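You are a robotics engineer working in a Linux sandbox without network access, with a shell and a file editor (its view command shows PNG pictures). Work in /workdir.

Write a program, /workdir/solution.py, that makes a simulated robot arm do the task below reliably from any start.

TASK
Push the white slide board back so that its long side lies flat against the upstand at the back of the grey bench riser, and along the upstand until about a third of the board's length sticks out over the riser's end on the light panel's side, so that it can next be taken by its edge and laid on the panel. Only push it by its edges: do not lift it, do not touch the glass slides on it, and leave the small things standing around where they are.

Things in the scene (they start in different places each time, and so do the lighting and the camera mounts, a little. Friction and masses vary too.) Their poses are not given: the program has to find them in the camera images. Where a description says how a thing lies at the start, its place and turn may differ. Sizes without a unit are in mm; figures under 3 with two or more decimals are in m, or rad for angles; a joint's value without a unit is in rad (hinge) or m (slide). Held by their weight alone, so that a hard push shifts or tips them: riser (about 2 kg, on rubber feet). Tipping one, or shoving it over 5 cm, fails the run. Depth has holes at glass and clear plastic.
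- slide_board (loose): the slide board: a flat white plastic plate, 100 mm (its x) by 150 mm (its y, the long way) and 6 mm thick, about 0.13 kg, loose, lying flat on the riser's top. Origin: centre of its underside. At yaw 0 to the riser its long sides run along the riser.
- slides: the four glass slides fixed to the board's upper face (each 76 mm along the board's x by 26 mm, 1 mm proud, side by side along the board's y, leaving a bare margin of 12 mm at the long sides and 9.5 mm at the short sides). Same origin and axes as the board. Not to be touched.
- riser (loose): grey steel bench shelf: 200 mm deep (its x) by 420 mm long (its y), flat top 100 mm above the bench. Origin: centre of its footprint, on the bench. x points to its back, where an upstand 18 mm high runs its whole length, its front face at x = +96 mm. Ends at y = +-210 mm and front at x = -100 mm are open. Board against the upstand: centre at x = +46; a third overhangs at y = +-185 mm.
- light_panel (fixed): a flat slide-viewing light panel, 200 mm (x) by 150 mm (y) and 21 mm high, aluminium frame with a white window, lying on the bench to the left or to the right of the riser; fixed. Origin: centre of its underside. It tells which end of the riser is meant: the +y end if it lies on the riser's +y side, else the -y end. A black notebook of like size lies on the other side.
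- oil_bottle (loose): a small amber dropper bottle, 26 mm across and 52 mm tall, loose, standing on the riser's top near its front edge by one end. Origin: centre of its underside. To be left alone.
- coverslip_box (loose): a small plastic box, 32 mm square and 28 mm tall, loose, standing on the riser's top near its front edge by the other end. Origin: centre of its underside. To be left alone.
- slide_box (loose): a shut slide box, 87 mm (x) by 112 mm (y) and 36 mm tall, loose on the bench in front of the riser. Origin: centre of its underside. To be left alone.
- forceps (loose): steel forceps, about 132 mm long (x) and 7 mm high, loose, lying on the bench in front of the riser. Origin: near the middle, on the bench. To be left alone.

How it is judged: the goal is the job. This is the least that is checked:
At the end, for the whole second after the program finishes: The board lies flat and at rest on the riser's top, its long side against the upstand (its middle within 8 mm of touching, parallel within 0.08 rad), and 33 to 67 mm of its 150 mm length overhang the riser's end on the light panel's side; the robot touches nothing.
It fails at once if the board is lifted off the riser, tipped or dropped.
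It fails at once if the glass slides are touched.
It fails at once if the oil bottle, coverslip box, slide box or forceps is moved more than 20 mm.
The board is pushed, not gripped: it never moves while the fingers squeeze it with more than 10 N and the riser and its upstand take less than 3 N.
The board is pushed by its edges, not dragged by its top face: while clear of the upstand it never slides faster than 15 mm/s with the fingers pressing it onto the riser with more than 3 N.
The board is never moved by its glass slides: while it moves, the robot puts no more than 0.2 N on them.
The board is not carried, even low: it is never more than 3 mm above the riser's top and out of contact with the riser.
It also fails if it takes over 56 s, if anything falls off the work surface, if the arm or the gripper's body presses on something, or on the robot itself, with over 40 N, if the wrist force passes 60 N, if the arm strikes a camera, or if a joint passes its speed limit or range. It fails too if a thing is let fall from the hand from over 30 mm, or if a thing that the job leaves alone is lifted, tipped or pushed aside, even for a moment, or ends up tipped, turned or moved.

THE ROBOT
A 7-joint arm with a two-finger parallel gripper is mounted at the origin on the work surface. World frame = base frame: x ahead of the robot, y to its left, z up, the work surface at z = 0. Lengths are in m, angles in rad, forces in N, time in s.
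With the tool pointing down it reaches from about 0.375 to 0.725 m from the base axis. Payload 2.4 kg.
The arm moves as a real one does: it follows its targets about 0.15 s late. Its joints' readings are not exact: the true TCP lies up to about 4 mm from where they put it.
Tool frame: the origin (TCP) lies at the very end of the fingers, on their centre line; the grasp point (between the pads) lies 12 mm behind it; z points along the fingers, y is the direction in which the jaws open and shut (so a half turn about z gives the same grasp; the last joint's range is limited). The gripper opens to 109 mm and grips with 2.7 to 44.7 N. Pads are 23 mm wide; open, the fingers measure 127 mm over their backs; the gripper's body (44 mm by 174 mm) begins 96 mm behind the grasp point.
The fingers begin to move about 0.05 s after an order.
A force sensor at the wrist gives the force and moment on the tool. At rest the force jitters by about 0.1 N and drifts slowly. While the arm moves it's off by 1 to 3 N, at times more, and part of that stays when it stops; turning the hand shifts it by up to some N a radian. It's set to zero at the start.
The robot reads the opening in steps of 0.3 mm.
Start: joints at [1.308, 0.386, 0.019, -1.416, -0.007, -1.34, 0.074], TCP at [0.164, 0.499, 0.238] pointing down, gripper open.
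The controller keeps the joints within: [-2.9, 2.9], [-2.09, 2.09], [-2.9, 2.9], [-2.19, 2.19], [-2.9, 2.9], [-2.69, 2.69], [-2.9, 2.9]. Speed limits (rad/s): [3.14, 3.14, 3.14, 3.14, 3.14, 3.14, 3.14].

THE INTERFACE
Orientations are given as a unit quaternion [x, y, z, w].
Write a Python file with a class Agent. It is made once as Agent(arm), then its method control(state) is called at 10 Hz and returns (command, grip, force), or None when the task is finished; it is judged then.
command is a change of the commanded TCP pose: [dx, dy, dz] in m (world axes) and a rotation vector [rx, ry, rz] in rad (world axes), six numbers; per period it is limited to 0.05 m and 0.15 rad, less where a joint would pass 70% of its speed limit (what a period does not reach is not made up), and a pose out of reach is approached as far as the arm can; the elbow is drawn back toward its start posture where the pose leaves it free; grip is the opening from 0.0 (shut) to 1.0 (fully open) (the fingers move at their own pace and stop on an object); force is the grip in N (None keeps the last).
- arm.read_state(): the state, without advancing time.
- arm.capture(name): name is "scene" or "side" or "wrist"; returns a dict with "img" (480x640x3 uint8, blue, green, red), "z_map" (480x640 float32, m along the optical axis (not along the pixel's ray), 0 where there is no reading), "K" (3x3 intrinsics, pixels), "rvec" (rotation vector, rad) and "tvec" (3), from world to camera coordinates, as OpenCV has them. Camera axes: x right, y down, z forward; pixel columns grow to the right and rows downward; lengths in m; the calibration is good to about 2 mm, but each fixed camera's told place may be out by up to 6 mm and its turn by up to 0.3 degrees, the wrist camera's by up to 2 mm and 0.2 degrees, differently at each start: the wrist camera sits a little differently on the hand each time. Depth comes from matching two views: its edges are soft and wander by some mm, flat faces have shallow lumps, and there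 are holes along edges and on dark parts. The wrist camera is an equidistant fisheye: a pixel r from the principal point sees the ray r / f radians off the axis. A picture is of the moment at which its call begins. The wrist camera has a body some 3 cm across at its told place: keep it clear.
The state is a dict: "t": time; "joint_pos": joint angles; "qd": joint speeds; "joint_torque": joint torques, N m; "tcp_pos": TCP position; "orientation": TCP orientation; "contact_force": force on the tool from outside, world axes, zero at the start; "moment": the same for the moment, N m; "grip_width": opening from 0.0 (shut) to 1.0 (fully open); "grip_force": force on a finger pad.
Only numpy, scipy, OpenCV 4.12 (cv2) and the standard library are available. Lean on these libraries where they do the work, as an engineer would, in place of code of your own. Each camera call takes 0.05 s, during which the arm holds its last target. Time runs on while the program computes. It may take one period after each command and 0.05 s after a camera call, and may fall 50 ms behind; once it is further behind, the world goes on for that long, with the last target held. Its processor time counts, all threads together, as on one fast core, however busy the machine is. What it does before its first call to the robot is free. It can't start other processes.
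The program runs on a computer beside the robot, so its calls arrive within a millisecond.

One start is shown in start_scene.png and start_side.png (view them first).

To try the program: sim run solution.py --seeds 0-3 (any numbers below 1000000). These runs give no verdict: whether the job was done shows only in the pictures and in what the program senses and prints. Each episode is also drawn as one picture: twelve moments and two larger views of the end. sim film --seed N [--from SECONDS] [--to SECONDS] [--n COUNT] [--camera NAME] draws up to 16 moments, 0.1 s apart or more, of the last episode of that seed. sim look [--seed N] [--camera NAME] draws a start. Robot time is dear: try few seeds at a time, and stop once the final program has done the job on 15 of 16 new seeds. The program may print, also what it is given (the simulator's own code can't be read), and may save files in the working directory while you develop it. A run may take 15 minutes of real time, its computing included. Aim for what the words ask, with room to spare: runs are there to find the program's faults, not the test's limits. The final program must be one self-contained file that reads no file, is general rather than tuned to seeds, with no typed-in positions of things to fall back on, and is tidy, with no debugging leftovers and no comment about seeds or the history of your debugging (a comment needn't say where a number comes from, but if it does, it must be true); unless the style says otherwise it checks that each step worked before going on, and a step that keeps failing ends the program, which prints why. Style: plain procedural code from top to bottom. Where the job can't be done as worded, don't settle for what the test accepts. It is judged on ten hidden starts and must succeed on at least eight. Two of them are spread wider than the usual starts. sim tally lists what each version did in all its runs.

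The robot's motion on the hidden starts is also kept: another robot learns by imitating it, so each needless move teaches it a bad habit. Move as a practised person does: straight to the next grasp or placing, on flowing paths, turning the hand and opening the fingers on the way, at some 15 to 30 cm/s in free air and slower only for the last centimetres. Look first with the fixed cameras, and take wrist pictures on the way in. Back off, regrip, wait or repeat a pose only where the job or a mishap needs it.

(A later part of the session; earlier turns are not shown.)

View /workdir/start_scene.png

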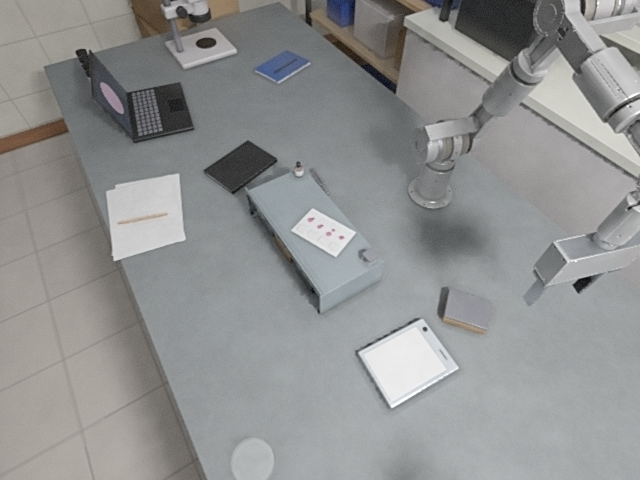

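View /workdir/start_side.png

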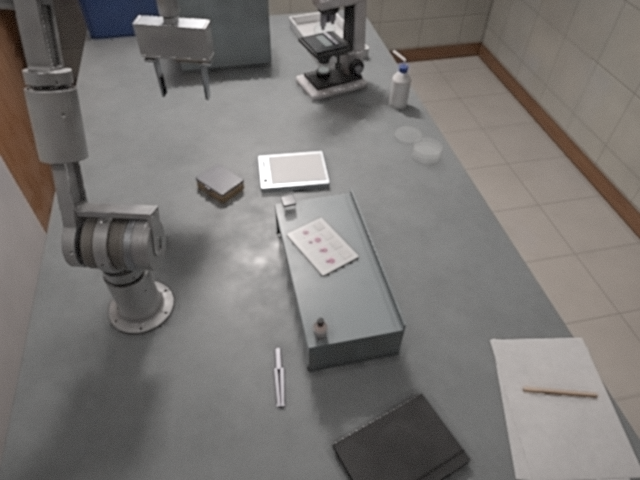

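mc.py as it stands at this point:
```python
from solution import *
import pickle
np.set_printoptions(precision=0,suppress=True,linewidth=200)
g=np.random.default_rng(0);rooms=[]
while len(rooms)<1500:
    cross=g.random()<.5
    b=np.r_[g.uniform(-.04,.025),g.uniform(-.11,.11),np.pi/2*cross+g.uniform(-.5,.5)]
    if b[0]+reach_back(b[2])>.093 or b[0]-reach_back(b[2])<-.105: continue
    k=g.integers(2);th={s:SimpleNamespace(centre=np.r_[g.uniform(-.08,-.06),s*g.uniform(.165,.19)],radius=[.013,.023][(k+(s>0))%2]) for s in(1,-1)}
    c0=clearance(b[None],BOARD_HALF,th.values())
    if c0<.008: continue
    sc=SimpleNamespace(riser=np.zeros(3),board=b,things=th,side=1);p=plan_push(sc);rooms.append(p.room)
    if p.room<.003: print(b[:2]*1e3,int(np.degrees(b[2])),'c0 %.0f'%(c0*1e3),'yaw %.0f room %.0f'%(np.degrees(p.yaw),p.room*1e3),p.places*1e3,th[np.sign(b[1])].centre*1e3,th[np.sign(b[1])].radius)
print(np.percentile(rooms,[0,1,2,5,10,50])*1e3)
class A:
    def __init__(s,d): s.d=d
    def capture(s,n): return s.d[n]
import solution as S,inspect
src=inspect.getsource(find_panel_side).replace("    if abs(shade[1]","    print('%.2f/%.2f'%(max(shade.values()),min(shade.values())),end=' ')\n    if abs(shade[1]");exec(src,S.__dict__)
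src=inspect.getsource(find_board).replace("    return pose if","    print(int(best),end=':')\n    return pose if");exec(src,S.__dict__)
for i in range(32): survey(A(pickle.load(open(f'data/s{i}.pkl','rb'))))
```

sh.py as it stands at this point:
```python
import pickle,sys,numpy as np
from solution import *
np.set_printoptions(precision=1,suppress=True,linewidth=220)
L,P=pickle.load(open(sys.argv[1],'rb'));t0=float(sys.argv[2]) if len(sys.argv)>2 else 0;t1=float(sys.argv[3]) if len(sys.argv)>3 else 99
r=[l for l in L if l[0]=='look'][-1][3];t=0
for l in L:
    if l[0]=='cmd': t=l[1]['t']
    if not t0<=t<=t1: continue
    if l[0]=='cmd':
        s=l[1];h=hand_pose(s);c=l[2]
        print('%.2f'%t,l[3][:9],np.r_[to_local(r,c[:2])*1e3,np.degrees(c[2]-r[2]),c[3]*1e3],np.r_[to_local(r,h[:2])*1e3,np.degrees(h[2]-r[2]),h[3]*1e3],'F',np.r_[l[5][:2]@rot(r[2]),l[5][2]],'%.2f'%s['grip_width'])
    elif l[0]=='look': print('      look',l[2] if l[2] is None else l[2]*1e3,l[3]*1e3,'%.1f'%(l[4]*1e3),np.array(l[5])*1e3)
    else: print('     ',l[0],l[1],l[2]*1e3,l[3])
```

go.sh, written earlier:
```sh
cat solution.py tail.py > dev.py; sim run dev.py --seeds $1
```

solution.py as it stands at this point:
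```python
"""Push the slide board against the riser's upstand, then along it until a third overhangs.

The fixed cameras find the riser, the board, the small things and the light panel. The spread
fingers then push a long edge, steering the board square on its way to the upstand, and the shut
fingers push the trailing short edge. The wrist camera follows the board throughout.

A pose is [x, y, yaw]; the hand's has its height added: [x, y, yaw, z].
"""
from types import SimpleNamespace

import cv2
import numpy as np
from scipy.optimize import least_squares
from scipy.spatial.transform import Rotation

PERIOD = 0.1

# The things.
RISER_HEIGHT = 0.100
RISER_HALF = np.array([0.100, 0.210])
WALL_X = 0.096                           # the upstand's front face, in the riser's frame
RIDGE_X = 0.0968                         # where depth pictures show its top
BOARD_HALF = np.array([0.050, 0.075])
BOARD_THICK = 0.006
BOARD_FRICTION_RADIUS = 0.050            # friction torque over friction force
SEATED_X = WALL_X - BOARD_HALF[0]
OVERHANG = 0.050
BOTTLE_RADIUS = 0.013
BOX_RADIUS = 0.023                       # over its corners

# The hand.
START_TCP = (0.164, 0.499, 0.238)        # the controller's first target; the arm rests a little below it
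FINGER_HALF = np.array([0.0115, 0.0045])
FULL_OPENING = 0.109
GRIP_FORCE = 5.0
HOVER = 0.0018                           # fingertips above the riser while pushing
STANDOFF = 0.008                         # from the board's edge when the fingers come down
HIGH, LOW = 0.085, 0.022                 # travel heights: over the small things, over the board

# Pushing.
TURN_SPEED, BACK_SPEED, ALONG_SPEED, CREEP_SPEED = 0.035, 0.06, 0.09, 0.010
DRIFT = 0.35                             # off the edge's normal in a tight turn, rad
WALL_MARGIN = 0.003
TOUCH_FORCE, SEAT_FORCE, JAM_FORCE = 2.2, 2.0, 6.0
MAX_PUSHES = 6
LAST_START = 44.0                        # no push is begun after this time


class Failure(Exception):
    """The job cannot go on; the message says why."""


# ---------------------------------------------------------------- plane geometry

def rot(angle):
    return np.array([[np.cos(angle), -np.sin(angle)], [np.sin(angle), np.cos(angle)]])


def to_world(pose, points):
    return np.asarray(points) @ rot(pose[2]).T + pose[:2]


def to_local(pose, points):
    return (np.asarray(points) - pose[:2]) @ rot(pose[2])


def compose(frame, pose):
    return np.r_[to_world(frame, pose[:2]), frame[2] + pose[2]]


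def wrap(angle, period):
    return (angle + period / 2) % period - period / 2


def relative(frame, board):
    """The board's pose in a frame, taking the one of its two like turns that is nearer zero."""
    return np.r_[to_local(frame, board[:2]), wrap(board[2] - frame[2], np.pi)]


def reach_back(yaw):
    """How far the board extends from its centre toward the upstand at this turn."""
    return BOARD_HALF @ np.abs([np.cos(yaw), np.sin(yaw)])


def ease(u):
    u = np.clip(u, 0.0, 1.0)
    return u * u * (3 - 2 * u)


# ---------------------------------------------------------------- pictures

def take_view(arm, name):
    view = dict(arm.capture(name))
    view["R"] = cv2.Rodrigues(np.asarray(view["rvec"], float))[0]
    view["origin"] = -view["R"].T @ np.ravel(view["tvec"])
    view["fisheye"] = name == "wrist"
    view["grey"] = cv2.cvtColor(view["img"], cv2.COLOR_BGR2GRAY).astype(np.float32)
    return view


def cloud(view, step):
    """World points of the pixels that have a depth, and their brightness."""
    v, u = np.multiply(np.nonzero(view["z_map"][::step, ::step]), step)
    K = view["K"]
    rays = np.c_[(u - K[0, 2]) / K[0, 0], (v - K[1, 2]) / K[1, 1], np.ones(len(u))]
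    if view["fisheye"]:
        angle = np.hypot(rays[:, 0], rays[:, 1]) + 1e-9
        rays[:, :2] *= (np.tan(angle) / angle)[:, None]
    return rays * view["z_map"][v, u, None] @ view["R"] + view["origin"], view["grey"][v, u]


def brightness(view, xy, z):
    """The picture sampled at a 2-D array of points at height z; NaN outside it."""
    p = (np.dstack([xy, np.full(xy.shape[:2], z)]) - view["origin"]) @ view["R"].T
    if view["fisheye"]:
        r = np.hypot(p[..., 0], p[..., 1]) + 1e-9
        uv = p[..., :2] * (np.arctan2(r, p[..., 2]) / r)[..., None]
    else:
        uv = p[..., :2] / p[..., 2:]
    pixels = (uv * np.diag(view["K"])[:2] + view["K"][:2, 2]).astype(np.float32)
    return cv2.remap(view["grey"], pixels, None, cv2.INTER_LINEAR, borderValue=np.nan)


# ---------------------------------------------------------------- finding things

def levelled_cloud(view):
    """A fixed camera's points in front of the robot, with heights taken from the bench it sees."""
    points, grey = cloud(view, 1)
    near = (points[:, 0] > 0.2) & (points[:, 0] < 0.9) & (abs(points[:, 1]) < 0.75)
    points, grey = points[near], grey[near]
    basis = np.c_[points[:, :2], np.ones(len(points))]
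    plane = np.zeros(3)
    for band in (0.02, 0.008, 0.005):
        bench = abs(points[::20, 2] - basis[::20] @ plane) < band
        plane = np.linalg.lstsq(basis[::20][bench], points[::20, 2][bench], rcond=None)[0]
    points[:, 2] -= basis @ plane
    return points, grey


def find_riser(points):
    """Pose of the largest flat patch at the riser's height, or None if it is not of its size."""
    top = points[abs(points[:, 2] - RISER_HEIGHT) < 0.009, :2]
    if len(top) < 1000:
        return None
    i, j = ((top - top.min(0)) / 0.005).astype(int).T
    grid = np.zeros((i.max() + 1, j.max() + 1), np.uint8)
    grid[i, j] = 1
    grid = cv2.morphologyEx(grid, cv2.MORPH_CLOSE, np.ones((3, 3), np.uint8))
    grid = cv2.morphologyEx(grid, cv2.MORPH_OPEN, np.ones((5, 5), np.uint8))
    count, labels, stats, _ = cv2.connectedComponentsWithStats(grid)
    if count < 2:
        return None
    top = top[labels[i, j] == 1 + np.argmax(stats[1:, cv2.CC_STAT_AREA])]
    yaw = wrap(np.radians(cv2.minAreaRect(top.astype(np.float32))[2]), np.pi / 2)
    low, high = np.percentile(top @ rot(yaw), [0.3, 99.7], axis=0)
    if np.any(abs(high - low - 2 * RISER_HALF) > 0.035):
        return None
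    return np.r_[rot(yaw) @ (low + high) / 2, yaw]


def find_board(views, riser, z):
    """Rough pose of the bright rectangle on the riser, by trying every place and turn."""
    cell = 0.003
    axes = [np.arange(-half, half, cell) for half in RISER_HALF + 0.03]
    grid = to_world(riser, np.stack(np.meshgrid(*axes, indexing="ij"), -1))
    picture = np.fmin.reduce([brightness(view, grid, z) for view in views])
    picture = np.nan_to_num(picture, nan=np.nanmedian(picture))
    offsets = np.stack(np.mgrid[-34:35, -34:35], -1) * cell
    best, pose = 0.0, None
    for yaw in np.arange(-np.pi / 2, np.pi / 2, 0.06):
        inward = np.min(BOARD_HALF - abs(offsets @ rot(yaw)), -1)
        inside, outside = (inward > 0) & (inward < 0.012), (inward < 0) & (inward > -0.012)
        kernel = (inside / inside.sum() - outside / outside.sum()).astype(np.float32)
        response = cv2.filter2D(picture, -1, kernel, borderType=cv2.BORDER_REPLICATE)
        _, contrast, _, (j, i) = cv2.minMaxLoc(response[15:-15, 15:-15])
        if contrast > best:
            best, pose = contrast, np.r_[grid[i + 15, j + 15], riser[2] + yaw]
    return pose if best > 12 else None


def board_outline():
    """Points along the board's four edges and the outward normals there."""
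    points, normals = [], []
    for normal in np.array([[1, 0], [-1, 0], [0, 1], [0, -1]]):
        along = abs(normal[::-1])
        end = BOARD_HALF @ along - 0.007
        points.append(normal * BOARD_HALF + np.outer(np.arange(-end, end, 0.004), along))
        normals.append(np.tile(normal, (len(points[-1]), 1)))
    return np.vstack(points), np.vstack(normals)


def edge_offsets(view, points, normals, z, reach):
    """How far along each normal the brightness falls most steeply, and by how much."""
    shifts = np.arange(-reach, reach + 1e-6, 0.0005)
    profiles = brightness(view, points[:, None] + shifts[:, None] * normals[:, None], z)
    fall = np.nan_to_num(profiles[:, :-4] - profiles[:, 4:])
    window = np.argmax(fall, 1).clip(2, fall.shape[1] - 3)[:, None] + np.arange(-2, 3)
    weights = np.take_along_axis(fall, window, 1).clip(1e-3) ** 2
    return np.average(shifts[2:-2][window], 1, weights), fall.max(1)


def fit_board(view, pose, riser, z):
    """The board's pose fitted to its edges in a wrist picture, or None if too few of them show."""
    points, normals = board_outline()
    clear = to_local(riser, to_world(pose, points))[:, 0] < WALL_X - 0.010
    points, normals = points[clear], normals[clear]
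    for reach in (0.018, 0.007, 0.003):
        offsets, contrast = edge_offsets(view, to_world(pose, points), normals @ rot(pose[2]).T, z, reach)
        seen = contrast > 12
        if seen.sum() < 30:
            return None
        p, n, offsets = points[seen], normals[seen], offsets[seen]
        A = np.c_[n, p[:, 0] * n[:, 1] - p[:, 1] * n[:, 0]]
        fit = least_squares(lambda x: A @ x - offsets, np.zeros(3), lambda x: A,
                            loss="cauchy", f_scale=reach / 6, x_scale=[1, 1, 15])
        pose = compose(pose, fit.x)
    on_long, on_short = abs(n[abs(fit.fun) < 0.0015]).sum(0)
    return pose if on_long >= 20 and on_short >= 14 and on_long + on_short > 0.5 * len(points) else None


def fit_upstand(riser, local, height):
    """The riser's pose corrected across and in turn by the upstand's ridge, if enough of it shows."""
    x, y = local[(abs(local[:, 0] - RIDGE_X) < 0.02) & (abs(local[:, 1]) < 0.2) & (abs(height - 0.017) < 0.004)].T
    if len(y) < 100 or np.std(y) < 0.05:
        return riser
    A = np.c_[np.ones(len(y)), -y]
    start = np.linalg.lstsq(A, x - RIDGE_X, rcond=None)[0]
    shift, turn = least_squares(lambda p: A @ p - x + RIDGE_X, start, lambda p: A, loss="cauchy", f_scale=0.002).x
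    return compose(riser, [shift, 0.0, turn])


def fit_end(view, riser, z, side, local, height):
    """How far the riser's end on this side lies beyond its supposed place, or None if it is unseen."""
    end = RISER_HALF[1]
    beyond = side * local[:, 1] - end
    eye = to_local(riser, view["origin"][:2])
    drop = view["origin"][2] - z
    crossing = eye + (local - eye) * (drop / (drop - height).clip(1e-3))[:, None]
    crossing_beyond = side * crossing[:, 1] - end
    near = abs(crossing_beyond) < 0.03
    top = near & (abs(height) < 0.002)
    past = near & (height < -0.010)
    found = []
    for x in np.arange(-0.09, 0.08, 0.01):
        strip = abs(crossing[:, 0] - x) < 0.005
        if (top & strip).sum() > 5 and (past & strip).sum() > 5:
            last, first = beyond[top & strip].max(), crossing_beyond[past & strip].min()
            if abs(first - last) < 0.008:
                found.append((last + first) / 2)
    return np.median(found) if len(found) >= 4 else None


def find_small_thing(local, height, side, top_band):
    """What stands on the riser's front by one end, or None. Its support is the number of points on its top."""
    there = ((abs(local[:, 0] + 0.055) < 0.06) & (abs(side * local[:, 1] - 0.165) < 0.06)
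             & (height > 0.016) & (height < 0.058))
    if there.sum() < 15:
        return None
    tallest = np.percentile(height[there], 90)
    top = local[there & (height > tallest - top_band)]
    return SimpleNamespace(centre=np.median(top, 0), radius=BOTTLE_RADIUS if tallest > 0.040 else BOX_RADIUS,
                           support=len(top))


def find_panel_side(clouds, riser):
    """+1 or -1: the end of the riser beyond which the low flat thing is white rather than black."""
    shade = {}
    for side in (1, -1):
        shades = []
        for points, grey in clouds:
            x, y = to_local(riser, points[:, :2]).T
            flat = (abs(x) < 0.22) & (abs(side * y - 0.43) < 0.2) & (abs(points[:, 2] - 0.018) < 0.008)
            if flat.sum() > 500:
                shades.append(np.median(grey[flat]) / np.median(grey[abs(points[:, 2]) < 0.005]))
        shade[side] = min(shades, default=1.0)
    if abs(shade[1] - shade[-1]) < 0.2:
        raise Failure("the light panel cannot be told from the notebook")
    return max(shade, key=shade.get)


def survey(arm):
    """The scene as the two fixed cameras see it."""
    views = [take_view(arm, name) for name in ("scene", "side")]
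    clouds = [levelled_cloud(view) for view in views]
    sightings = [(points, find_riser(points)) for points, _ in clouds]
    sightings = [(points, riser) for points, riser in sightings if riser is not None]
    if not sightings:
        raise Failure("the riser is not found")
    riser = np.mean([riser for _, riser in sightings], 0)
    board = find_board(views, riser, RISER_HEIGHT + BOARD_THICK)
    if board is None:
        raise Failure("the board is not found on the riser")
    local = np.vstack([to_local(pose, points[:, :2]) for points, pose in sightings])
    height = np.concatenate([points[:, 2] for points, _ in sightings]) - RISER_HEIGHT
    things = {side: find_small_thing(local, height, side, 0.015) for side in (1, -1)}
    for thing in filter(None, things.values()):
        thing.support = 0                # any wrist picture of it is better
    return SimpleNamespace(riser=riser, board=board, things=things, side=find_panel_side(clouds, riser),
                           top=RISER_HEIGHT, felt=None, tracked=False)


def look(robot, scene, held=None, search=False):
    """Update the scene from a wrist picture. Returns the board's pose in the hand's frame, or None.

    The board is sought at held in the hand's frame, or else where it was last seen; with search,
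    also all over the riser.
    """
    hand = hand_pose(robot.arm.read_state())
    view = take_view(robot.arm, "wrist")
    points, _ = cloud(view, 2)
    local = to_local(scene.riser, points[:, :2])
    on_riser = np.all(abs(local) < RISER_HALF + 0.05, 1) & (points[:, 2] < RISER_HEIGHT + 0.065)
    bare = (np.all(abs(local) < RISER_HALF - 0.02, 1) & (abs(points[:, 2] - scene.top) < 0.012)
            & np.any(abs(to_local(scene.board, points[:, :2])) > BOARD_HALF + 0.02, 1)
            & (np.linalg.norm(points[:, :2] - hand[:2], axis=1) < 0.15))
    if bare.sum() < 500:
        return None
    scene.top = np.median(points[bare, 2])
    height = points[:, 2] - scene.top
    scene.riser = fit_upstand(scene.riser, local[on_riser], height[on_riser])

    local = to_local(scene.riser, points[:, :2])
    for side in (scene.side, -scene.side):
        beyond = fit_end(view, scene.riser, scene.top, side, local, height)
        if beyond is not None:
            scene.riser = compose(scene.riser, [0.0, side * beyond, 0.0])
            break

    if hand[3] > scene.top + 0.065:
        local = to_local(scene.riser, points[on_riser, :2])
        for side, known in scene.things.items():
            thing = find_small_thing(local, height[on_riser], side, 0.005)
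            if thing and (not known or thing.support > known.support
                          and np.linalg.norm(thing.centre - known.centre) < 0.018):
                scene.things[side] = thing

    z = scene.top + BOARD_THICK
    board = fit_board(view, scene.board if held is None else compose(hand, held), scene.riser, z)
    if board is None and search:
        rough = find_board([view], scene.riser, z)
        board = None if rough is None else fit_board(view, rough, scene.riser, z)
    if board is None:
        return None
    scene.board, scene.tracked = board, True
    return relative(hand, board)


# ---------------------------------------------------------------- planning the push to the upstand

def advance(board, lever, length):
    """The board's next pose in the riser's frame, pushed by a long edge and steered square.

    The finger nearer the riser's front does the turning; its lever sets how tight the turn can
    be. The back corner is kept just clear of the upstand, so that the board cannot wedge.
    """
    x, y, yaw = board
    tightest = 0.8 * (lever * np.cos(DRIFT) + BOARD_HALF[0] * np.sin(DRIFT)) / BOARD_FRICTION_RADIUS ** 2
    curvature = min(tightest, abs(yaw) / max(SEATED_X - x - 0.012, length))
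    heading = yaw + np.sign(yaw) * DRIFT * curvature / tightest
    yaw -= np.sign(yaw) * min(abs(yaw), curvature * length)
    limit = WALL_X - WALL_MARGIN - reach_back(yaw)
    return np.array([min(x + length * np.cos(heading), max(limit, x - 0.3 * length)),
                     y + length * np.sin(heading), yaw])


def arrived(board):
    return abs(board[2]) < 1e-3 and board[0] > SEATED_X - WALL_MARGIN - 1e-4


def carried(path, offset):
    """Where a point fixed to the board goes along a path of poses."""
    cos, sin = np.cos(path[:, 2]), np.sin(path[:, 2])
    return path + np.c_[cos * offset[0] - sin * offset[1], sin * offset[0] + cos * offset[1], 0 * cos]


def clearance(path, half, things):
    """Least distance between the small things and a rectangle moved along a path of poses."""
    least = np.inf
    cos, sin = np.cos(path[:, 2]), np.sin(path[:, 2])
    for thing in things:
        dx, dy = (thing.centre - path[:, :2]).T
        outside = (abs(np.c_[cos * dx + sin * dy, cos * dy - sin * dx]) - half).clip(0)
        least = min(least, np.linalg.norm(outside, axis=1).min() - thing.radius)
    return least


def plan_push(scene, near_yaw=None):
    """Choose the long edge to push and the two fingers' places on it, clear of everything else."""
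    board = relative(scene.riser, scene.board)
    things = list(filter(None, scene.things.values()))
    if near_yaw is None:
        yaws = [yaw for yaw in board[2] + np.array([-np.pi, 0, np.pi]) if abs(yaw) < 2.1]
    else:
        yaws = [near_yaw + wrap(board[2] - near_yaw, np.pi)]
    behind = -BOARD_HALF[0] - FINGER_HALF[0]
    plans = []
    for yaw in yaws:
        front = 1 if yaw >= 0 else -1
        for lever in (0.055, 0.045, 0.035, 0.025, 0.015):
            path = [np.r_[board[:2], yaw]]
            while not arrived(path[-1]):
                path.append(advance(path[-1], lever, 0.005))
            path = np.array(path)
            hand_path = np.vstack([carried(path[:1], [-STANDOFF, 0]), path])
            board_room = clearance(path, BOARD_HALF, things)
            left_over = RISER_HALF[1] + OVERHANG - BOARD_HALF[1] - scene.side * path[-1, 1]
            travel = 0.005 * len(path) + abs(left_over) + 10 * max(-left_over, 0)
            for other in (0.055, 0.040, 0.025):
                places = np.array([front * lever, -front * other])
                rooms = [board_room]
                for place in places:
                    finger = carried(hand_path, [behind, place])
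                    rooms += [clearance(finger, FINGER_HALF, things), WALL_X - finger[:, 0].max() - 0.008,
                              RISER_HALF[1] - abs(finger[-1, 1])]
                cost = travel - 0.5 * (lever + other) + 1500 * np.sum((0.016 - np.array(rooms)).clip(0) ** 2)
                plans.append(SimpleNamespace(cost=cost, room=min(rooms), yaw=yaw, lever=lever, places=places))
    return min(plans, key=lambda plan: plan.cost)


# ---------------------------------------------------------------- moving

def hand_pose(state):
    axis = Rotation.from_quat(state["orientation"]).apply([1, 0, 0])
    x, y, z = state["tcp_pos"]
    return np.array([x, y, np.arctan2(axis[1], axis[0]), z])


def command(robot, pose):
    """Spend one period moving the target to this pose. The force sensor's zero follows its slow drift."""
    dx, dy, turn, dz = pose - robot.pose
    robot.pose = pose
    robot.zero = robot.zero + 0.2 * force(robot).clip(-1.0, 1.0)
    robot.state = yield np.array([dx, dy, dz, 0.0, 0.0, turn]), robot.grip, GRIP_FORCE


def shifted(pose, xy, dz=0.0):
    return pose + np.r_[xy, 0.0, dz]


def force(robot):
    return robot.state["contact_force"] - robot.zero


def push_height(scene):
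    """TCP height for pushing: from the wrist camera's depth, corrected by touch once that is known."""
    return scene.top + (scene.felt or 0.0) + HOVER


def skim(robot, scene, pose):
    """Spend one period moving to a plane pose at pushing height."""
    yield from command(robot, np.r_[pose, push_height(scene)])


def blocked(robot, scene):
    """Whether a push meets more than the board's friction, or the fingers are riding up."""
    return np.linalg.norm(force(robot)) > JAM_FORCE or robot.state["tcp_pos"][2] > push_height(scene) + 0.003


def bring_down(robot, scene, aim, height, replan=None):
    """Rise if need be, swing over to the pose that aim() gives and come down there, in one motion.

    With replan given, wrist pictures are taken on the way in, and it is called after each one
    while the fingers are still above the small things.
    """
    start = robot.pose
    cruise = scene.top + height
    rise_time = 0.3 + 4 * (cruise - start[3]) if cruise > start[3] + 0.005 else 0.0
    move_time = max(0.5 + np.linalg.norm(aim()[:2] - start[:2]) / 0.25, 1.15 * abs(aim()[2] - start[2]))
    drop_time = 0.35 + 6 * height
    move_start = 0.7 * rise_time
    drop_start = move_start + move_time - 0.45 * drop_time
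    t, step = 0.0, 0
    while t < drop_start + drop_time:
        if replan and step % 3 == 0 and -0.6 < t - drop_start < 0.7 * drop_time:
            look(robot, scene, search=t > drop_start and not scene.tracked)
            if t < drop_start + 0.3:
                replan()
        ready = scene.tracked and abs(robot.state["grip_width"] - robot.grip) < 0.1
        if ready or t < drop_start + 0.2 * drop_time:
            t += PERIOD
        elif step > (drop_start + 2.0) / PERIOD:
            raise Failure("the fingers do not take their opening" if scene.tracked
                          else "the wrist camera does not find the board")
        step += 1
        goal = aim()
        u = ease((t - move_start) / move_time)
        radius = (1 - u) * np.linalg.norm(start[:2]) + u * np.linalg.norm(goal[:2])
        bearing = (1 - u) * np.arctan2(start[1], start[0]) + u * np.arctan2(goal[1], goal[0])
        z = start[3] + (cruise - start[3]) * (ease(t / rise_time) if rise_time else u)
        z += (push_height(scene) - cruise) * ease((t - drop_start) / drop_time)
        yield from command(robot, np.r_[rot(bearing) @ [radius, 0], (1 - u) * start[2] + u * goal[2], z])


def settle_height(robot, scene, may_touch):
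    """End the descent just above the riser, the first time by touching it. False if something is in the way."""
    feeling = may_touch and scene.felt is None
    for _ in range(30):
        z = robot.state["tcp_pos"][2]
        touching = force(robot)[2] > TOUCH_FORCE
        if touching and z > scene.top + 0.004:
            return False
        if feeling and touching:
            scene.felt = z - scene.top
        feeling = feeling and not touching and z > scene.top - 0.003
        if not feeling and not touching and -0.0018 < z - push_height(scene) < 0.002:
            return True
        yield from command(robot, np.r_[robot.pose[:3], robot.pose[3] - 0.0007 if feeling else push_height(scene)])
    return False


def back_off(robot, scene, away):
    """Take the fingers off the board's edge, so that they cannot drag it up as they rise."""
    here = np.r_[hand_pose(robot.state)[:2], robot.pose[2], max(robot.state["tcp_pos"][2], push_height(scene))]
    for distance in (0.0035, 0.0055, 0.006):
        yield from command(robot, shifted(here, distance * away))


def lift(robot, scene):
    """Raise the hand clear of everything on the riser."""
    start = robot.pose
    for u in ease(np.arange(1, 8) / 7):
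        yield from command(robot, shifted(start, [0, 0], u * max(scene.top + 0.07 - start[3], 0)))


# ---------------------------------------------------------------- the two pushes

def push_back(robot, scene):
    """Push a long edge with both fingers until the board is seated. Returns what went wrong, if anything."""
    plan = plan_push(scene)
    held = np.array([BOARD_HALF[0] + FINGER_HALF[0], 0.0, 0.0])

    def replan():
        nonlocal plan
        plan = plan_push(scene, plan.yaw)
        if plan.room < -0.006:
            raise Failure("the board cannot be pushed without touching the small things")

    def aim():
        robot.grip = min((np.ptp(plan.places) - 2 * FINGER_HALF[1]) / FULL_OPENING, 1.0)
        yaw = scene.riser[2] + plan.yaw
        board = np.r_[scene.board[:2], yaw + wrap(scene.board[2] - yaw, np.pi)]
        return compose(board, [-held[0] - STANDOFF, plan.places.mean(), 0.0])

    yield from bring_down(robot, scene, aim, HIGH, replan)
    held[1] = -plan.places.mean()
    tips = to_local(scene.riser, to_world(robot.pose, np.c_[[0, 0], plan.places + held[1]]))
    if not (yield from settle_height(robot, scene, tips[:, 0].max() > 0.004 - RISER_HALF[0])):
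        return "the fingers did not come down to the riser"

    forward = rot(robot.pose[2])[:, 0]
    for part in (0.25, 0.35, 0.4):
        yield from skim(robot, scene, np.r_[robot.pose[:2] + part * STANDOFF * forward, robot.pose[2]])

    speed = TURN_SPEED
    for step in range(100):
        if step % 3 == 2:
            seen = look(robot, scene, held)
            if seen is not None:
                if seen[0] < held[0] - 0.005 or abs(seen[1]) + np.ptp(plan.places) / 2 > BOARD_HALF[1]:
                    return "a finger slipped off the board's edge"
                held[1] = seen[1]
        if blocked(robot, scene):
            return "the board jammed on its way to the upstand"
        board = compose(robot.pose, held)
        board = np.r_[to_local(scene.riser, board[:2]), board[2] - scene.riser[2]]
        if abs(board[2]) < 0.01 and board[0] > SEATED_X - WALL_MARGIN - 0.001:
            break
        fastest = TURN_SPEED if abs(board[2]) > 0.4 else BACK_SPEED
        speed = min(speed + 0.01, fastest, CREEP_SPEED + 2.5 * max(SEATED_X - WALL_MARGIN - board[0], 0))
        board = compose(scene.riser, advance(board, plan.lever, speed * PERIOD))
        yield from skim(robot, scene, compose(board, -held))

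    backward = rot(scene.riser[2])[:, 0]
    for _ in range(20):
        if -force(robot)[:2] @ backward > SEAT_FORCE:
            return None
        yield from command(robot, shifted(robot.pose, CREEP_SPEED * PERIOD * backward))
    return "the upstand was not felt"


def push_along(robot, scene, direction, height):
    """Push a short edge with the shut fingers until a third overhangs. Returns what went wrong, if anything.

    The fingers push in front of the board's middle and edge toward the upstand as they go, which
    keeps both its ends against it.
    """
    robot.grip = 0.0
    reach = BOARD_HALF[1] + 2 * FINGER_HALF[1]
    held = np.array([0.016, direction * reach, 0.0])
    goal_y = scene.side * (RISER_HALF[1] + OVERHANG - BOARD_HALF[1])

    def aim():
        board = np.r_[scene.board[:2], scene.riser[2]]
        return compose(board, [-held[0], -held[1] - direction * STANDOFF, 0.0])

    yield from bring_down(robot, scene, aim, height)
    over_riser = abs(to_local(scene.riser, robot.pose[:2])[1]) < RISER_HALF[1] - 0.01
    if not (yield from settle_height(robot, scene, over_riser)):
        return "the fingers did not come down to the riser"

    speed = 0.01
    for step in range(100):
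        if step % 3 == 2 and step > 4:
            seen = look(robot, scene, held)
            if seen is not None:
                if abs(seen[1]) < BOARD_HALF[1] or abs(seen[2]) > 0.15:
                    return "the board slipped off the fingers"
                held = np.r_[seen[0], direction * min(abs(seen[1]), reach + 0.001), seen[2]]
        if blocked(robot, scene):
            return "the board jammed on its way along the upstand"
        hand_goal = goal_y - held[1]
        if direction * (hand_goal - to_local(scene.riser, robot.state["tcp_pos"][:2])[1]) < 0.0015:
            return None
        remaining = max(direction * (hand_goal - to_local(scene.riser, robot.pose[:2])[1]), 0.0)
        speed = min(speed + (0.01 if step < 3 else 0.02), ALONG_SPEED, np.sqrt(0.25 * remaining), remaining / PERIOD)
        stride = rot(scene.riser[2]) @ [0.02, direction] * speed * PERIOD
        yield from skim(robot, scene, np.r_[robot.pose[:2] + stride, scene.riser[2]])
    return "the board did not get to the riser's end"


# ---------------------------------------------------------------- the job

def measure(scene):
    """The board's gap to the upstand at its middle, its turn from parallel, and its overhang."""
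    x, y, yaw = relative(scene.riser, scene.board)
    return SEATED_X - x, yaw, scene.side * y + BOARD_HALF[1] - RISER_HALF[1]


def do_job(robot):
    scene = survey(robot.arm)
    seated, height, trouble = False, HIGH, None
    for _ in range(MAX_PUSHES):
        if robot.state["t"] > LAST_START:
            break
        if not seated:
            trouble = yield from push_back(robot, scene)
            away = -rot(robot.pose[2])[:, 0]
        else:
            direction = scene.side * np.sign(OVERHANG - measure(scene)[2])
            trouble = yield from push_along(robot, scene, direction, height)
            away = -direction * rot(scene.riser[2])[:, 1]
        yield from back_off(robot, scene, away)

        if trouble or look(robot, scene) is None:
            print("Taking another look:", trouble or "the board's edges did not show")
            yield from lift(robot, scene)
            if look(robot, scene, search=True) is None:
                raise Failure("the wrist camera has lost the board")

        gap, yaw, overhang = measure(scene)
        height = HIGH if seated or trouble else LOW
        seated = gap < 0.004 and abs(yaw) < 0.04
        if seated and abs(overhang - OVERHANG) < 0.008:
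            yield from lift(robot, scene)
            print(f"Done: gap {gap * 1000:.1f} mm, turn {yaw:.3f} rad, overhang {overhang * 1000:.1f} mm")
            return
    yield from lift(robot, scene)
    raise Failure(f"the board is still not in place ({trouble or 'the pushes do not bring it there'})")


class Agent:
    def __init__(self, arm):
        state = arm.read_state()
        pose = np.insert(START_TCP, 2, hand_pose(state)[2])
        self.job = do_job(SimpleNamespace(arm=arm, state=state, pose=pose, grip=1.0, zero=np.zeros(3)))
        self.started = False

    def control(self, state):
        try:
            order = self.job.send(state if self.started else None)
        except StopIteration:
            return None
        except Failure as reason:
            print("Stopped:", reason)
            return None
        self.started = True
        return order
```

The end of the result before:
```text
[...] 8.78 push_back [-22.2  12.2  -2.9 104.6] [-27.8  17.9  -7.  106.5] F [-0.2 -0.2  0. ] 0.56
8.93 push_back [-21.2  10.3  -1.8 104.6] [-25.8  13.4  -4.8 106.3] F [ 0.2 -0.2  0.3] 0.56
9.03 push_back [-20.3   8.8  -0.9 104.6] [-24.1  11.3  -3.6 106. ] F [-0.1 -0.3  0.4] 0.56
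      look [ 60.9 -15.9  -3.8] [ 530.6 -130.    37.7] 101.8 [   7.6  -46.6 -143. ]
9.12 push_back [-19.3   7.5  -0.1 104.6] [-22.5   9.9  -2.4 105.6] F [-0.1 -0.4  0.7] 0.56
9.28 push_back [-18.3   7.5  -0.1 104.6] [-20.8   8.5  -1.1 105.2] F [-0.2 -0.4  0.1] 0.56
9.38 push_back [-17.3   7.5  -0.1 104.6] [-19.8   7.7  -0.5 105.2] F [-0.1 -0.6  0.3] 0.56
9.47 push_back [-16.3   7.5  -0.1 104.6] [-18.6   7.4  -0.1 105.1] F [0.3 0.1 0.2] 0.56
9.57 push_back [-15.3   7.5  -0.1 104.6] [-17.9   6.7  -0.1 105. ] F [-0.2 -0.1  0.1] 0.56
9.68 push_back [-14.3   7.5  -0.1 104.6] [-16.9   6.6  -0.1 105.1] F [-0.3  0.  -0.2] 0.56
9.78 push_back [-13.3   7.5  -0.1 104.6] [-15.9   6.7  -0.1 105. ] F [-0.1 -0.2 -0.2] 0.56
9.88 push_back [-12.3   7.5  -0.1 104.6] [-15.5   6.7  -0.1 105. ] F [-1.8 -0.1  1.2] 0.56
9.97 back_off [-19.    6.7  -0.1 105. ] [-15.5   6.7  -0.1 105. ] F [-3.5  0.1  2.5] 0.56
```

```bash
cd /workdir; python3 - <<'E'
s=open('solution.py').read()
def rep(a,b):
    global s
    assert s.count(a)==1,(a,s.count(a)); s=s.replace(a,b)
rep('''def plan_push(scene, near_yaw=None):
    """Choose the long edge to push and the two fingers' places on it, clear of everything else."""
''','''def plan_push(scene, earlier=None):
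    """Choose the long edge to push and the two fingers' places on it, clear of everything else.

    Given an earlier plan, its edge is kept, and its places too unless others are clearly better.
    """
''')
rep("if near_yaw is None:","if earlier is None:")
rep("[near_yaw + wrap(board[2] - near_yaw, np.pi)]","[earlier.yaw + wrap(board[2] - earlier.yaw, np.pi)]")
rep("(0.055, 0.040, 0.025):","(0.055, 0.040, 0.025, 0.010):")
rep('''                plans.append(''','''                if earlier and set(places) == set(earlier.places):
                    cost -= 0.04
                plans.append(''')
rep("plan_push(scene, plan.yaw)","plan_push(scene, plan)")
open('solution.py','w').write(s)
E
sed -i '/^class A/,$d' mc.py; python3 mc.py | tail -12
cat > summ.py <<'E'
import pickle,sys,numpy as np,glob,os
from solution import *
np.set_printoptions(precision=1,suppress=True,linewidth=220)
for f in sorted(glob.glob('logs/r*'),key=os.path.getmtime)[-int(sys.argv[1]):]:
    L,P=pickle.load(open(f,'rb'));hs=[];top=None;Fs={};order=[];gaps=[];ris=[];room=1
    for l in L:
        if l[0]=='look':
            top=l[4]+(l[7] or 0);ris.append(l[3]);last=l
        if l[0]=='cmd':
            n=l[3]
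            if not order or order[-1]!=n: order.append(n);k=0
            k+=1
            if n.startswith('push') and k>3: hs.append(l[1]['tcp_pos'][2]-top)
            Fs[n]=max(Fs.get(n,0),np.linalg.norm(l[5]))
        if l[0]=='look' and l[2] is not None:
            m=l[5];th=[SimpleNamespace(centre=v[0],radius=v[1]) for v in [x for x in L if x[0]=='look'][-1][6].values()]
    plans=[tuple(np.round(l[2]*1e3).astype(int).tolist()) for l in L if l[0]=='plan']
    print(f,'h %.1f..%.1f'%(min(hs)*1e3,max(hs)*1e3),'phases',len(order),{k[:9]:round(float(v),1) for k,v in Fs.items()},'plans',len(set(plans)),'lost',[round(l[1],1) for l in L if l[0]=='look' and l[2] is None])
E
for s in 25 29 18 4; do bash go.sh $s & done; wait; python3 summ.py 4
```

```text
[-12.  72.] 98 c0 29 yaw -81 room 3 [-55.  55.] [-64. 168.] 0.023
[-5. 88.] 18 c0 9 yaw 19 room 2 [ 45. -55.] [-63. 181.] 0.023
[ -26. -105.] 90 c0 13 yaw 90 room 2 [ 55. -55.] [ -60. -181.] 0.013
[  4. -95.] 72 c0 24 yaw 72 room 3 [ 15. -55.] [ -63. -176.] 0.023
[ -27. -101.] 89 c0 13 yaw 90 room -7 [ 55. -55.] [ -62. -186.] 0.023
[ -9. -94.] 64 c0 24 yaw 64 room 3 [ 55. -55.] [ -78. -168.] 0.023
[ -20. -103.] -23 c0 9 yaw -24 room 1 [-45.  55.] [ -79. -182.] 0.013
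[-2. 87.] 28 c0 11 yaw 28 room 2 [ 45. -55.] [-77. 171.] 0.023
[   0. -100.] -26 c0 10 yaw -27 room -2 [-35.  55.] [ -66. -187.] 0.023
[-2. 99.] 102 c0 24 yaw -77 room 1 [-15.  55.] [-61. 185.] 0.023
[  5. -91.] -23 c0 9 yaw -23 room -2 [-35.  55.] [ -61. -178.] 0.023
[-7.  3.  6. 10. 13. 29.]
seed 4: ran (15.35 s, 0.1 s of it while the program computed)
  peaks (forces smoothed over 0.04 s; joint_speed as a share of its limit): {'wrist_N': 7.19, 'joint_speed': 0.28}
  printed:
    Done: gap 0.6 mm, turn -0.002 rad, overhang 50.7 mm
    logs/r575_43.pkl yaw -102 room 18 [-55.  55.] side -1 felt 0.000982259316131967 lost looks 0
seed 4 drawn, picture: /workdir/pics/film_38_4.png
1 run
seed 25: ran (18.29 s, 0.14 s of it while the program computed)
  peaks (forces smoothed over 0.04 s; joint_speed as a share of its limit): {'wrist_N': 7.11, 'joint_speed': 0.27}
  printed:
    Done: gap 0.6 mm, turn 0.001 rad, overhang 51.8 mm
    logs/r477_-42.pkl yaw 89 room 15 [ 25. -55.] side -1 felt -0.0005930860595139698 lost looks 0
seed 25 drawn, picture: /workdir/pics/film_41_25.png
1 run
seed 29: ran (15.19 s, 0.14 s of it while the program computed)
  peaks (forces smoothed over 0.04 s; joint_speed as a share of its limit): {'wrist_N': 6.28, 'joint_speed': 0.35}
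  printed:
    Done: gap 0.4 mm, turn 0.002 rad, overhang 50.2 mm
    logs/r456_35.pkl yaw -83 room 24 [-55.  55.] side -1 felt -0.0013359550007679688 lost looks 0
seed 29 drawn, picture: /workdir/pics/film_39_29.png
1 run
seed 18: stopped at 23.54 s: the program stopped with an error, or used up its computing time (23.54 s, 0.14 s of it while the program computed)
  peaks (forces smoothed over 0.04 s; joint_speed as a share of its limit): {'wrist_N': 7.02, 'joint_speed': 0.18}
  printed:
    Traceback (most recent call last):
      File "/workdir/dev.py", line 704, in control
        n='logs/r%d_%d.pkl'%G.get('id',(0,0)); pickle.dump((LOG,PICS),open(n,'wb'))
                                               ~~~~~~~~~~~^^^^^^^^^^^^^^^^^^^^^^^^^
    OSError: [Errno 27] File too large
    Taking another look: a finger slipped off the board's edge
    Taking another look: a finger slipped off the board's edge
    Done: gap 0.7 mm, turn 0.001 rad, overhang 50.2 mm
seed 18 drawn, picture: /workdir/pics/film_40_18.png
1 run
logs/r575_43.pkl h 0.2..3.8 phases 9 {'bring_dow': 2.3, 'settle_he': 7.3, 'push_back': 2.0, 'back_off': 3.1, 'push_alon': 0.8, 'lift': 1.0} plans 1 lost []
logs/r477_-42.pkl h 0.5..3.2 phases 9 {'bring_dow': 3.8, 'settle_he': 6.7, 'push_back': 2.4, 'back_off': 6.0, 'push_alon': 1.6, 'lift': 1.0} plans 2 lost []
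logs/r456_35.pkl h 0.7..3.1 phases 9 {'bring_dow': 3.0, 'settle_he': 3.8, 'push_back': 1.9, 'back_off': 4.9, 'push_alon': 1.2, 'lift': 0.8} plans 1 lost []
Traceback (most recent call last):
  File "/workdir/summ.py", line 5, in <module>
    L,P=pickle.load(open(f,'rb'));hs=[];top=None;Fs={};order=[];gaps=[];ris=[];room=1
        ~~~~~~~~~~~^^^^^^^^^^^^^^
_pickle.UnpicklingError: pickle data was truncated
```

```bash
cd /workdir; rm logs/r63*; sed -i "s/pickle.dump((LOG,PICS)/pickle.dump((LOG,PICS[:9]+PICS[9:][-3:])/" tail.py; bash go.sh 18; python3 sh.py logs/r63* 2.4 11
```

View /workdir/pics/film_40_18.png

```text
seed 18: ran (24.92 s, 0.12 s of it while the program computed)
  peaks (forces smoothed over 0.04 s; joint_speed as a share of its limit): {'wrist_N': 6.72, 'joint_speed': 0.18}
  printed:
    Taking another look: a finger slipped off the board's edge
    Taking another look: a finger slipped off the board's edge
    Done: gap 0.7 mm, turn 0.002 rad, overhang 50.1 mm
    logs/r637_-66.pkl yaw 4 room 66 [ 55. -55.] side 1 felt -0.002915076122039187 lost looks 0
seed 18 drawn, picture: /workdir/pics/film_42_18.png
1 run
2.42 bring_dow [-104.4  146.6   28.   197.4] [-133.5  219.1   34.6  203.2] F [1.9 0.3 0.1] 0.93
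2.52 bring_dow [-96.2 118.   25.6 195.5] [-119.9  188.6   31.8  201. ] F [-0.1  0.5 -0.2] 0.93
      look [  -6.5 -209.1 -283.8] [ 632.5  -70.7 -101.6] 105.7 [  56.4  220.  -162.1]
      plan 0.219974028164031 [ 55. -55.] 0.04949888283165688
2.62 bring_dow [-90.2  86.2  23.4 193.6] [-108.4  157.9   29.1  198.9] F [ 0.6  0.4 -0.6] 0.93
2.77 bring_dow [-85.8  60.5  21.2 191.9] [-97.1 119.6  25.7 196.4] F [ 0.3  2.4 -0.4] 0.93
2.88 bring_dow [-82.8  36.8  19.3 190.3] [-92.2  99.1  24.4 194.8] F [0.8 1.7 0.3] 0.93
      look [  32.3 -121.8 -161.1] [ 632.9  -71.3 -102. ] 105.7 [  56.   222.6 -162.8]
      plan 0.22260248302121322 [ 55. -55.] 0.04663086135128797
2.98 bring_dow [-80.   14.5  17.7 188.9] [-87.3  71.4  22.2 193.2] F [-0.1 -1.  -0.1] 0.93
3.12 bring_dow [-79.   -3.9  16.2 187.7] [-83.2  37.4  19.3 191.2] F [ 0.8  1.9 -0.7] 0.93
3.23 bring_dow [-78.8 -19.3  15.  186.4] [-81.   22.5  18.3 190. ] F [-0.1  1.4  0. ] 0.93
      look [ 56.5 -50.8 -63.5] [633.4 -71.2 -98.4] 105.7 [  55.9  220.3 -163.6]
      plan 0.22028931377895833 [ 55. -55.] 0.048604189000954694
3.33 bring_dow [-78.3 -32.1  14.1 181. ] [-79.6   2.5  16.7 188.9] F [-0.7 -0.5 -0.2] 0.93
3.48 bring_dow [-78.5 -40.4  13.4 171.6] [-78.8 -20.2  14.9 187.1] F [ 0.2  1.2 -0.1] 0.93
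3.58 bring_dow [-78.6 -44.9  13.1 159.5] [-77.3 -27.2  14.5 184. ] F [-0.3 -0.   0.9] 0.93
      look [ 64.9 -10.3 -14.7] [ 633.6  -71.8 -102.5] 105.5 [  56.3  224.4 -162.2]
3.67 bring_dow [-78.9 -44.8  13.  146. ] [-76.7 -34.6  13.9 176.1] F [-0.3 -0.4 -0. ] 0.93
3.83 bring_dow [-78.9 -44.8  13.  132.7] [-78.1 -45.9  13.  162.1] F [-0.1 -2.4 -0. ] 0.93
3.92 bring_dow [-78.9 -44.8  13.  120.9] [-78.2 -45.9  13.  151.5] F [-0.5 -0.3  0.3] 0.93
4.03 bring_dow [-78.9 -44.8  13.  112. ] [-78.4 -45.3  13.1 139. ] F [-0.3 -0.1 -0.3] 0.93
4.12 bring_dow [-78.9 -44.8  13.  107.6] [-78.6 -45.1  13.1 127. ] F [ 0.8  0.5 -0.5] 0.93
4.22 bring_dow [-78.9 -44.8  13.  107.3] [-78.8 -45.   13.1 117.2] F [ 0.7 -0.3 -1.4] 0.93
4.33 settle_he [-78.9 -44.8  13.  106.6] [-78.9 -44.9  13.1 111.1] F [ 0.1 -0.5 -0.4] 0.93
4.42 settle_he [-78.9 -44.8  13.  105.9] [-78.8 -45.   13.1 108.7] F [ 0.2 -0.1 -0.1] 0.93
4.53 settle_he [-78.9 -44.8  13.  105.2] [-78.8 -45.   13.1 107.5] F [ 0.1 -0.   0.1] 0.93
4.62 settle_he [-78.9 -44.8  13.  104.5] [-78.8 -45.   13.1 106.4] F [0.3 0.2 0.2] 0.93
4.72 settle_he [-78.9 -44.8  13.  103.8] [-78.9 -45.1  13.1 105.3] F [ 0.1 -0.3 -0.3] 0.93
4.83 settle_he [-78.9 -44.8  13.  103.1] [-79.  -45.1  13.1 104.3] F [-0.1 -0.4  0.1] 0.93
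4.92 settle_he [-78.9 -44.8  13.  102.4] [-79.1 -45.1  13.1 103.4] F [ 0.1 -0.1  0.4] 0.93
5.03 settle_he [-78.9 -44.8  13.  101.7] [-79.1 -45.1  13.1 102.6] F [-0.1 -0.1 -0.2] 0.93
5.12 settle_he [-78.9 -44.8  13.  107.3] [-79.  -45.1  13.2 102.4] F [-0.  -0.2  1.1] 0.93
5.22 settle_he [-78.9 -44.8  13.  107.3] [-79.  -45.1  13.2 102.6] F [ 0.2 -0.4 -0.5] 0.93
5.33 settle_he [-78.9 -44.8  13.  107.3] [-80.  -45.1  13.1 104.6] F [ 0.2 -0.1 -0.1] 0.93
5.42 push_back [-77.  -44.3  13.  107.3] [-80.7 -45.   13.1 106.1] F [-0.2  0.  -0.3] 0.93
5.53 push_back [-74.2 -43.7  13.  107.3] [-79.8 -45.   13.1 107. ] F [-0.  -0.  -0.1] 0.93
5.62 push_back [-71.1 -43.   13.  107.3] [-78.1 -44.7  13.1 108. ] F [-0.1  0.1 -0.4] 0.93
5.72 push_back [-67.1 -40.2  11.7 107.3] [-75.2 -44.2  13.1 109.6] F [ 0.2 -0.5  0.5] 0.93
5.83 push_back [-62.2 -37.   10.1 107.3] [-72.2 -43.5  12.9 109.5] F [-0.4 -0.1 -0. ] 0.93
      look [59.2 -0.1 20.5] [ 634.2  -65.7 -102.5] 105.3 [  55.9  227.1 -169.3]
5.92 push_back [-56.7 -33.7   8.4 107.1] [-68.6 -42.1  12.  109. ] F [-0.2  0.5  0.4] 0.93
6.08 push_back [-51.1 -30.5   6.7 107.1] [-63.6 -39.1  10.4 108.5] F [-1.2 -0.2  2. ] 0.93
6.17 push_back [-45.4 -27.5   5.  107.1] [-58.8 -36.3   9.  108.5] F [-0.9  0.5  2.7] 0.93
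      look [ 50.7  -2.4 -50.3] [ 634.3  -65.9 -104.6] 105.3 [  48.1   78.7 -168.3]
6.28 back_off [-57.  -33.6   5.  108.6] [-53.5 -33.3   7.4 108.6] F [-1.4  0.2  3.6] 0.93
6.42 back_off [-59.  -33.8   5.  108.6] [-47.7 -30.    5.7 108.6] F [-0.4 -1.1  2.9] 0.93
6.53 back_off [-59.5 -33.9   5.  108.6] [-49.  -30.2   5.  108.5] F [2.8 0.3 3.6] 0.93
6.62 lift [-59.5 -33.9   5.  112.3] [-53.9 -31.1   5.  108.5] F [ 2.  -0.2  3.2] 0.93
6.72 lift [-59.5 -33.9   5.  121.8] [-57.1 -32.3   5.1 108.6] F [1.3 0.3 0.2] 0.93
6.83 lift [-59.5 -33.9   5.  134.8] [-60.4 -33.    5.2 110.3] F [ 0.2  1.  -1.8] 0.93
6.92 lift [-59.5 -33.9   5.  149. ] [-62.1 -33.6   5.1 117. ] F [ 0.  -0.3 -2. ] 0.93
7.03 lift [-59.5 -33.9   5.  162.1] [-60.9 -34.2   5.1 129. ] F [-0.5 -0.5 -1.9] 0.93
7.12 lift [-59.5 -33.9   5.  171.6] [-59.3 -34.5   5.  142.8] F [ 0.  -0.1 -1.4] 0.93
7.22 lift [-59.5 -33.9   5.  175.3] [-59.1 -34.5   5.  155.8] F [-0.4  0.5 -0.1] 0.93
      look [58.8  3.6 52.8] [ 633.7  -72.1 -105.5] 105.6 [  46.   140.7 -158.6]
      plan 0.14065539178710096 [ 55. -55.] 0.05712143478878208
      look [58.8  3.5 52.7] [ 633.7  -72.  -105.6] 105.6 [  46.1  140.8 -158.7]
      plan 0.14079617057573923 [ 55. -55.] 0.05702819881089351
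7.33 bring_dow [-59.5 -33.9   5.  178.2] [-59.1 -34.4   5.  166.5] F [ 0.4 -1.  -0.7] 0.93
7.53 bring_dow [-59.5 -33.9   5.  184.2] [-59.5 -34.2   5.  175. ] F [ 0.4  0.1 -0.3] 0.93
7.62 bring_dow [-59.7 -33.9   5.1 189.5] [-59.6 -34.1   5.1 177.5] F [ 0.5  0.7 -0.3] 0.93
      look [59.2  3.2 52.1] [ 633.8  -71.5 -104.6] 105.7 [  46.1  139.6 -159.3]
      plan 0.13964986062520834 [ 55. -55.] 0.057184337857828754
7.72 bring_dow [-61.3 -34.2   5.6 190.6] [-59.5 -34.1   5.1 182.2] F [ 0.4  0.4 -0.5] 0.93
7.88 bring_dow [-63.9 -34.6   6.3 187.9] [-59.6 -34.2   5.1 188.6] F [0.5 0.2 0.1] 0.93
7.97 bring_dow [-66.7 -35.    7.2 180. ] [-60.3 -34.3   5.5 190.6] F [-0.1 -0.1  0.1] 0.93
      look [61.4  2.8 34.4] [ 634.   -71.6 -103. ] 105.8 [  46.4  138.1 -158.9]
      plan 0.13807821737823134 [ 55. -55.] 0.057021029594224226
8.07 bring_dow [-68.8 -35.1   7.8 168.3] [-61.6 -34.7   6.1 189.6] F [0.5 0.1 0.2] 0.93
8.22 bring_dow [-69.6 -35.2   8.1 154.5] [-65.9 -35.2   7.  181.6] F [ 0.2 -0.6  0.3] 0.93
8.32 bring_dow [-69.6 -35.2   8.1 140. ] [-67.3 -35.4   7.6 174. ] F [-0.6 -0.1  0.2] 0.93
      look [69.  -0.6  5.4] [ 633.7  -72.3 -104. ] 105.6 [  45.7  141.9 -159.3]
8.43 bring_dow [-69.1 -36.4   8.2 126.5] [-68.7 -35.4   7.9 162.8] F [-0.4 -0.2 -0.3] 0.93
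8.57 bring_dow [-69.1 -36.4   8.2 115.6] [-69.6 -35.5   8.1 145.4] F [ 0.2  0.  -0.2] 0.93
8.68 bring_dow [-69.1 -36.4   8.2 108.9] [-68.7 -35.7   8.3 133.8] F [-0.3  0.1  0.2] 0.93
8.78 bring_dow [-69.1 -36.4   8.2 107.4] [-68.2 -36.1   8.3 122.2] F [-0.   0.7 -0.9] 0.93
8.88 settle_he [-69.1 -36.4   8.2 106.7] [-68.7 -36.4   8.3 113.8] F [ 0.2 -0.1 -1.2] 0.93
8.97 settle_he [-69.1 -36.4   8.2 106. ] [-68.8 -36.7   8.3 109.8] F [ 0.5 -0.1  0.1] 0.93
9.07 settle_he [-69.1 -36.4   8.2 105.3] [-68.8 -36.8   8.3 108.1] F [-0.   0.1  0.2] 0.93
9.18 settle_he [-69.1 -36.4   8.2 104.6] [-68.8 -36.8   8.3 107.1] F [-0.  -0.1  0.1] 0.93
9.28 settle_he [-69.1 -36.4   8.2 103.9] [-68.9 -36.8   8.3 106.3] F [0.1 0.2 0.4] 0.93
9.38 settle_he [-69.1 -36.4   8.2 103.2] [-68.9 -36.8   8.3 105.5] F [-0.1 -0.1  0.3] 0.93
9.47 settle_he [-69.1 -36.4   8.2 102.5] [-69.  -36.7   8.3 104.8] F [-0.2  0.1  0.2] 0.93
9.57 settle_he [-69.1 -36.4   8.2 101.8] [-69.  -36.7   8.3 104. ] F [ 0.1 -0.1  0.2] 0.93
9.68 settle_he [-69.1 -36.4   8.2 101.1] [-69.  -36.7   8.3 103.3] F [0.2 0.  0.1] 0.93
9.78 settle_he [-69.1 -36.4   8.2 107.4] [-69.  -36.7   8.3 102.6] F [-0.2 -0.1  1.3] 0.93
9.88 settle_he [-69.1 -36.4   8.2 107.4] [-69.  -36.7   8.3 102.6] F [-0.1 -0.   2.6] 0.93
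9.97 settle_he [-69.1 -36.4   8.2 107.4] [-70.7 -36.7   8.2 102.7] F [ 0.2  0.4 -0.5] 0.93
10.07 settle_he [-69.1 -36.4   8.2 107.4] [-71.9 -36.7   8.4 104.2] F [-0.3 -0.1 -0.1] 0.93
10.18 push_back [-67.1 -36.1   8.2 107.4] [-69.8 -36.7   8.4 105.7] F [-0.2 -0.3 -0.2] 0.93
10.28 push_back [-64.4 -35.7   8.2 107.4] [-69.2 -36.7   8.3 106.7] F [-0.3 -0.1 -0.4] 0.93
10.38 push_back [-61.2 -35.3   8.2 107.4] [-67.9 -36.5   8.3 108. ] F [-0.4  0.1 -0.5] 0.93
10.47 push_back [-57.  -33.2   7.1 107.4] [-65.5 -36.2   8.3 109.7] F [ 0.3  0.1 -0.2] 0.93
10.57 push_back [-51.7 -30.7   5.8 107.4] [-62.5 -35.7   8.1 109.6] F [-0.2  0.1 -0.1] 0.93
      look [58.5  2.5 11.8] [ 634.1  -65.7 -103.9] 105.4 [  46.   138.2 -164.7]
10.68 push_back [-46.  -28.2   4.4 107.2] [-58.7 -35.3   7.3 109. ] F [0.  0.  0.1] 0.93
10.82 push_back [-40.2 -25.8   2.9 107.2] [-52.7 -32.9   6.  108.7] F [-0.6 -0.   2.6] 0.93
10.93 push_back [-34.4 -23.6   1.5 107.2] [-47.9 -30.4   4.9 108.7] F [-0.7 -0.2  3.3] 0.93
      look [ 51.2  -0.4 -56.7] [ 633.8  -71.2 -105.1] 105.4 [  36.3    4.6 -158.9]
```

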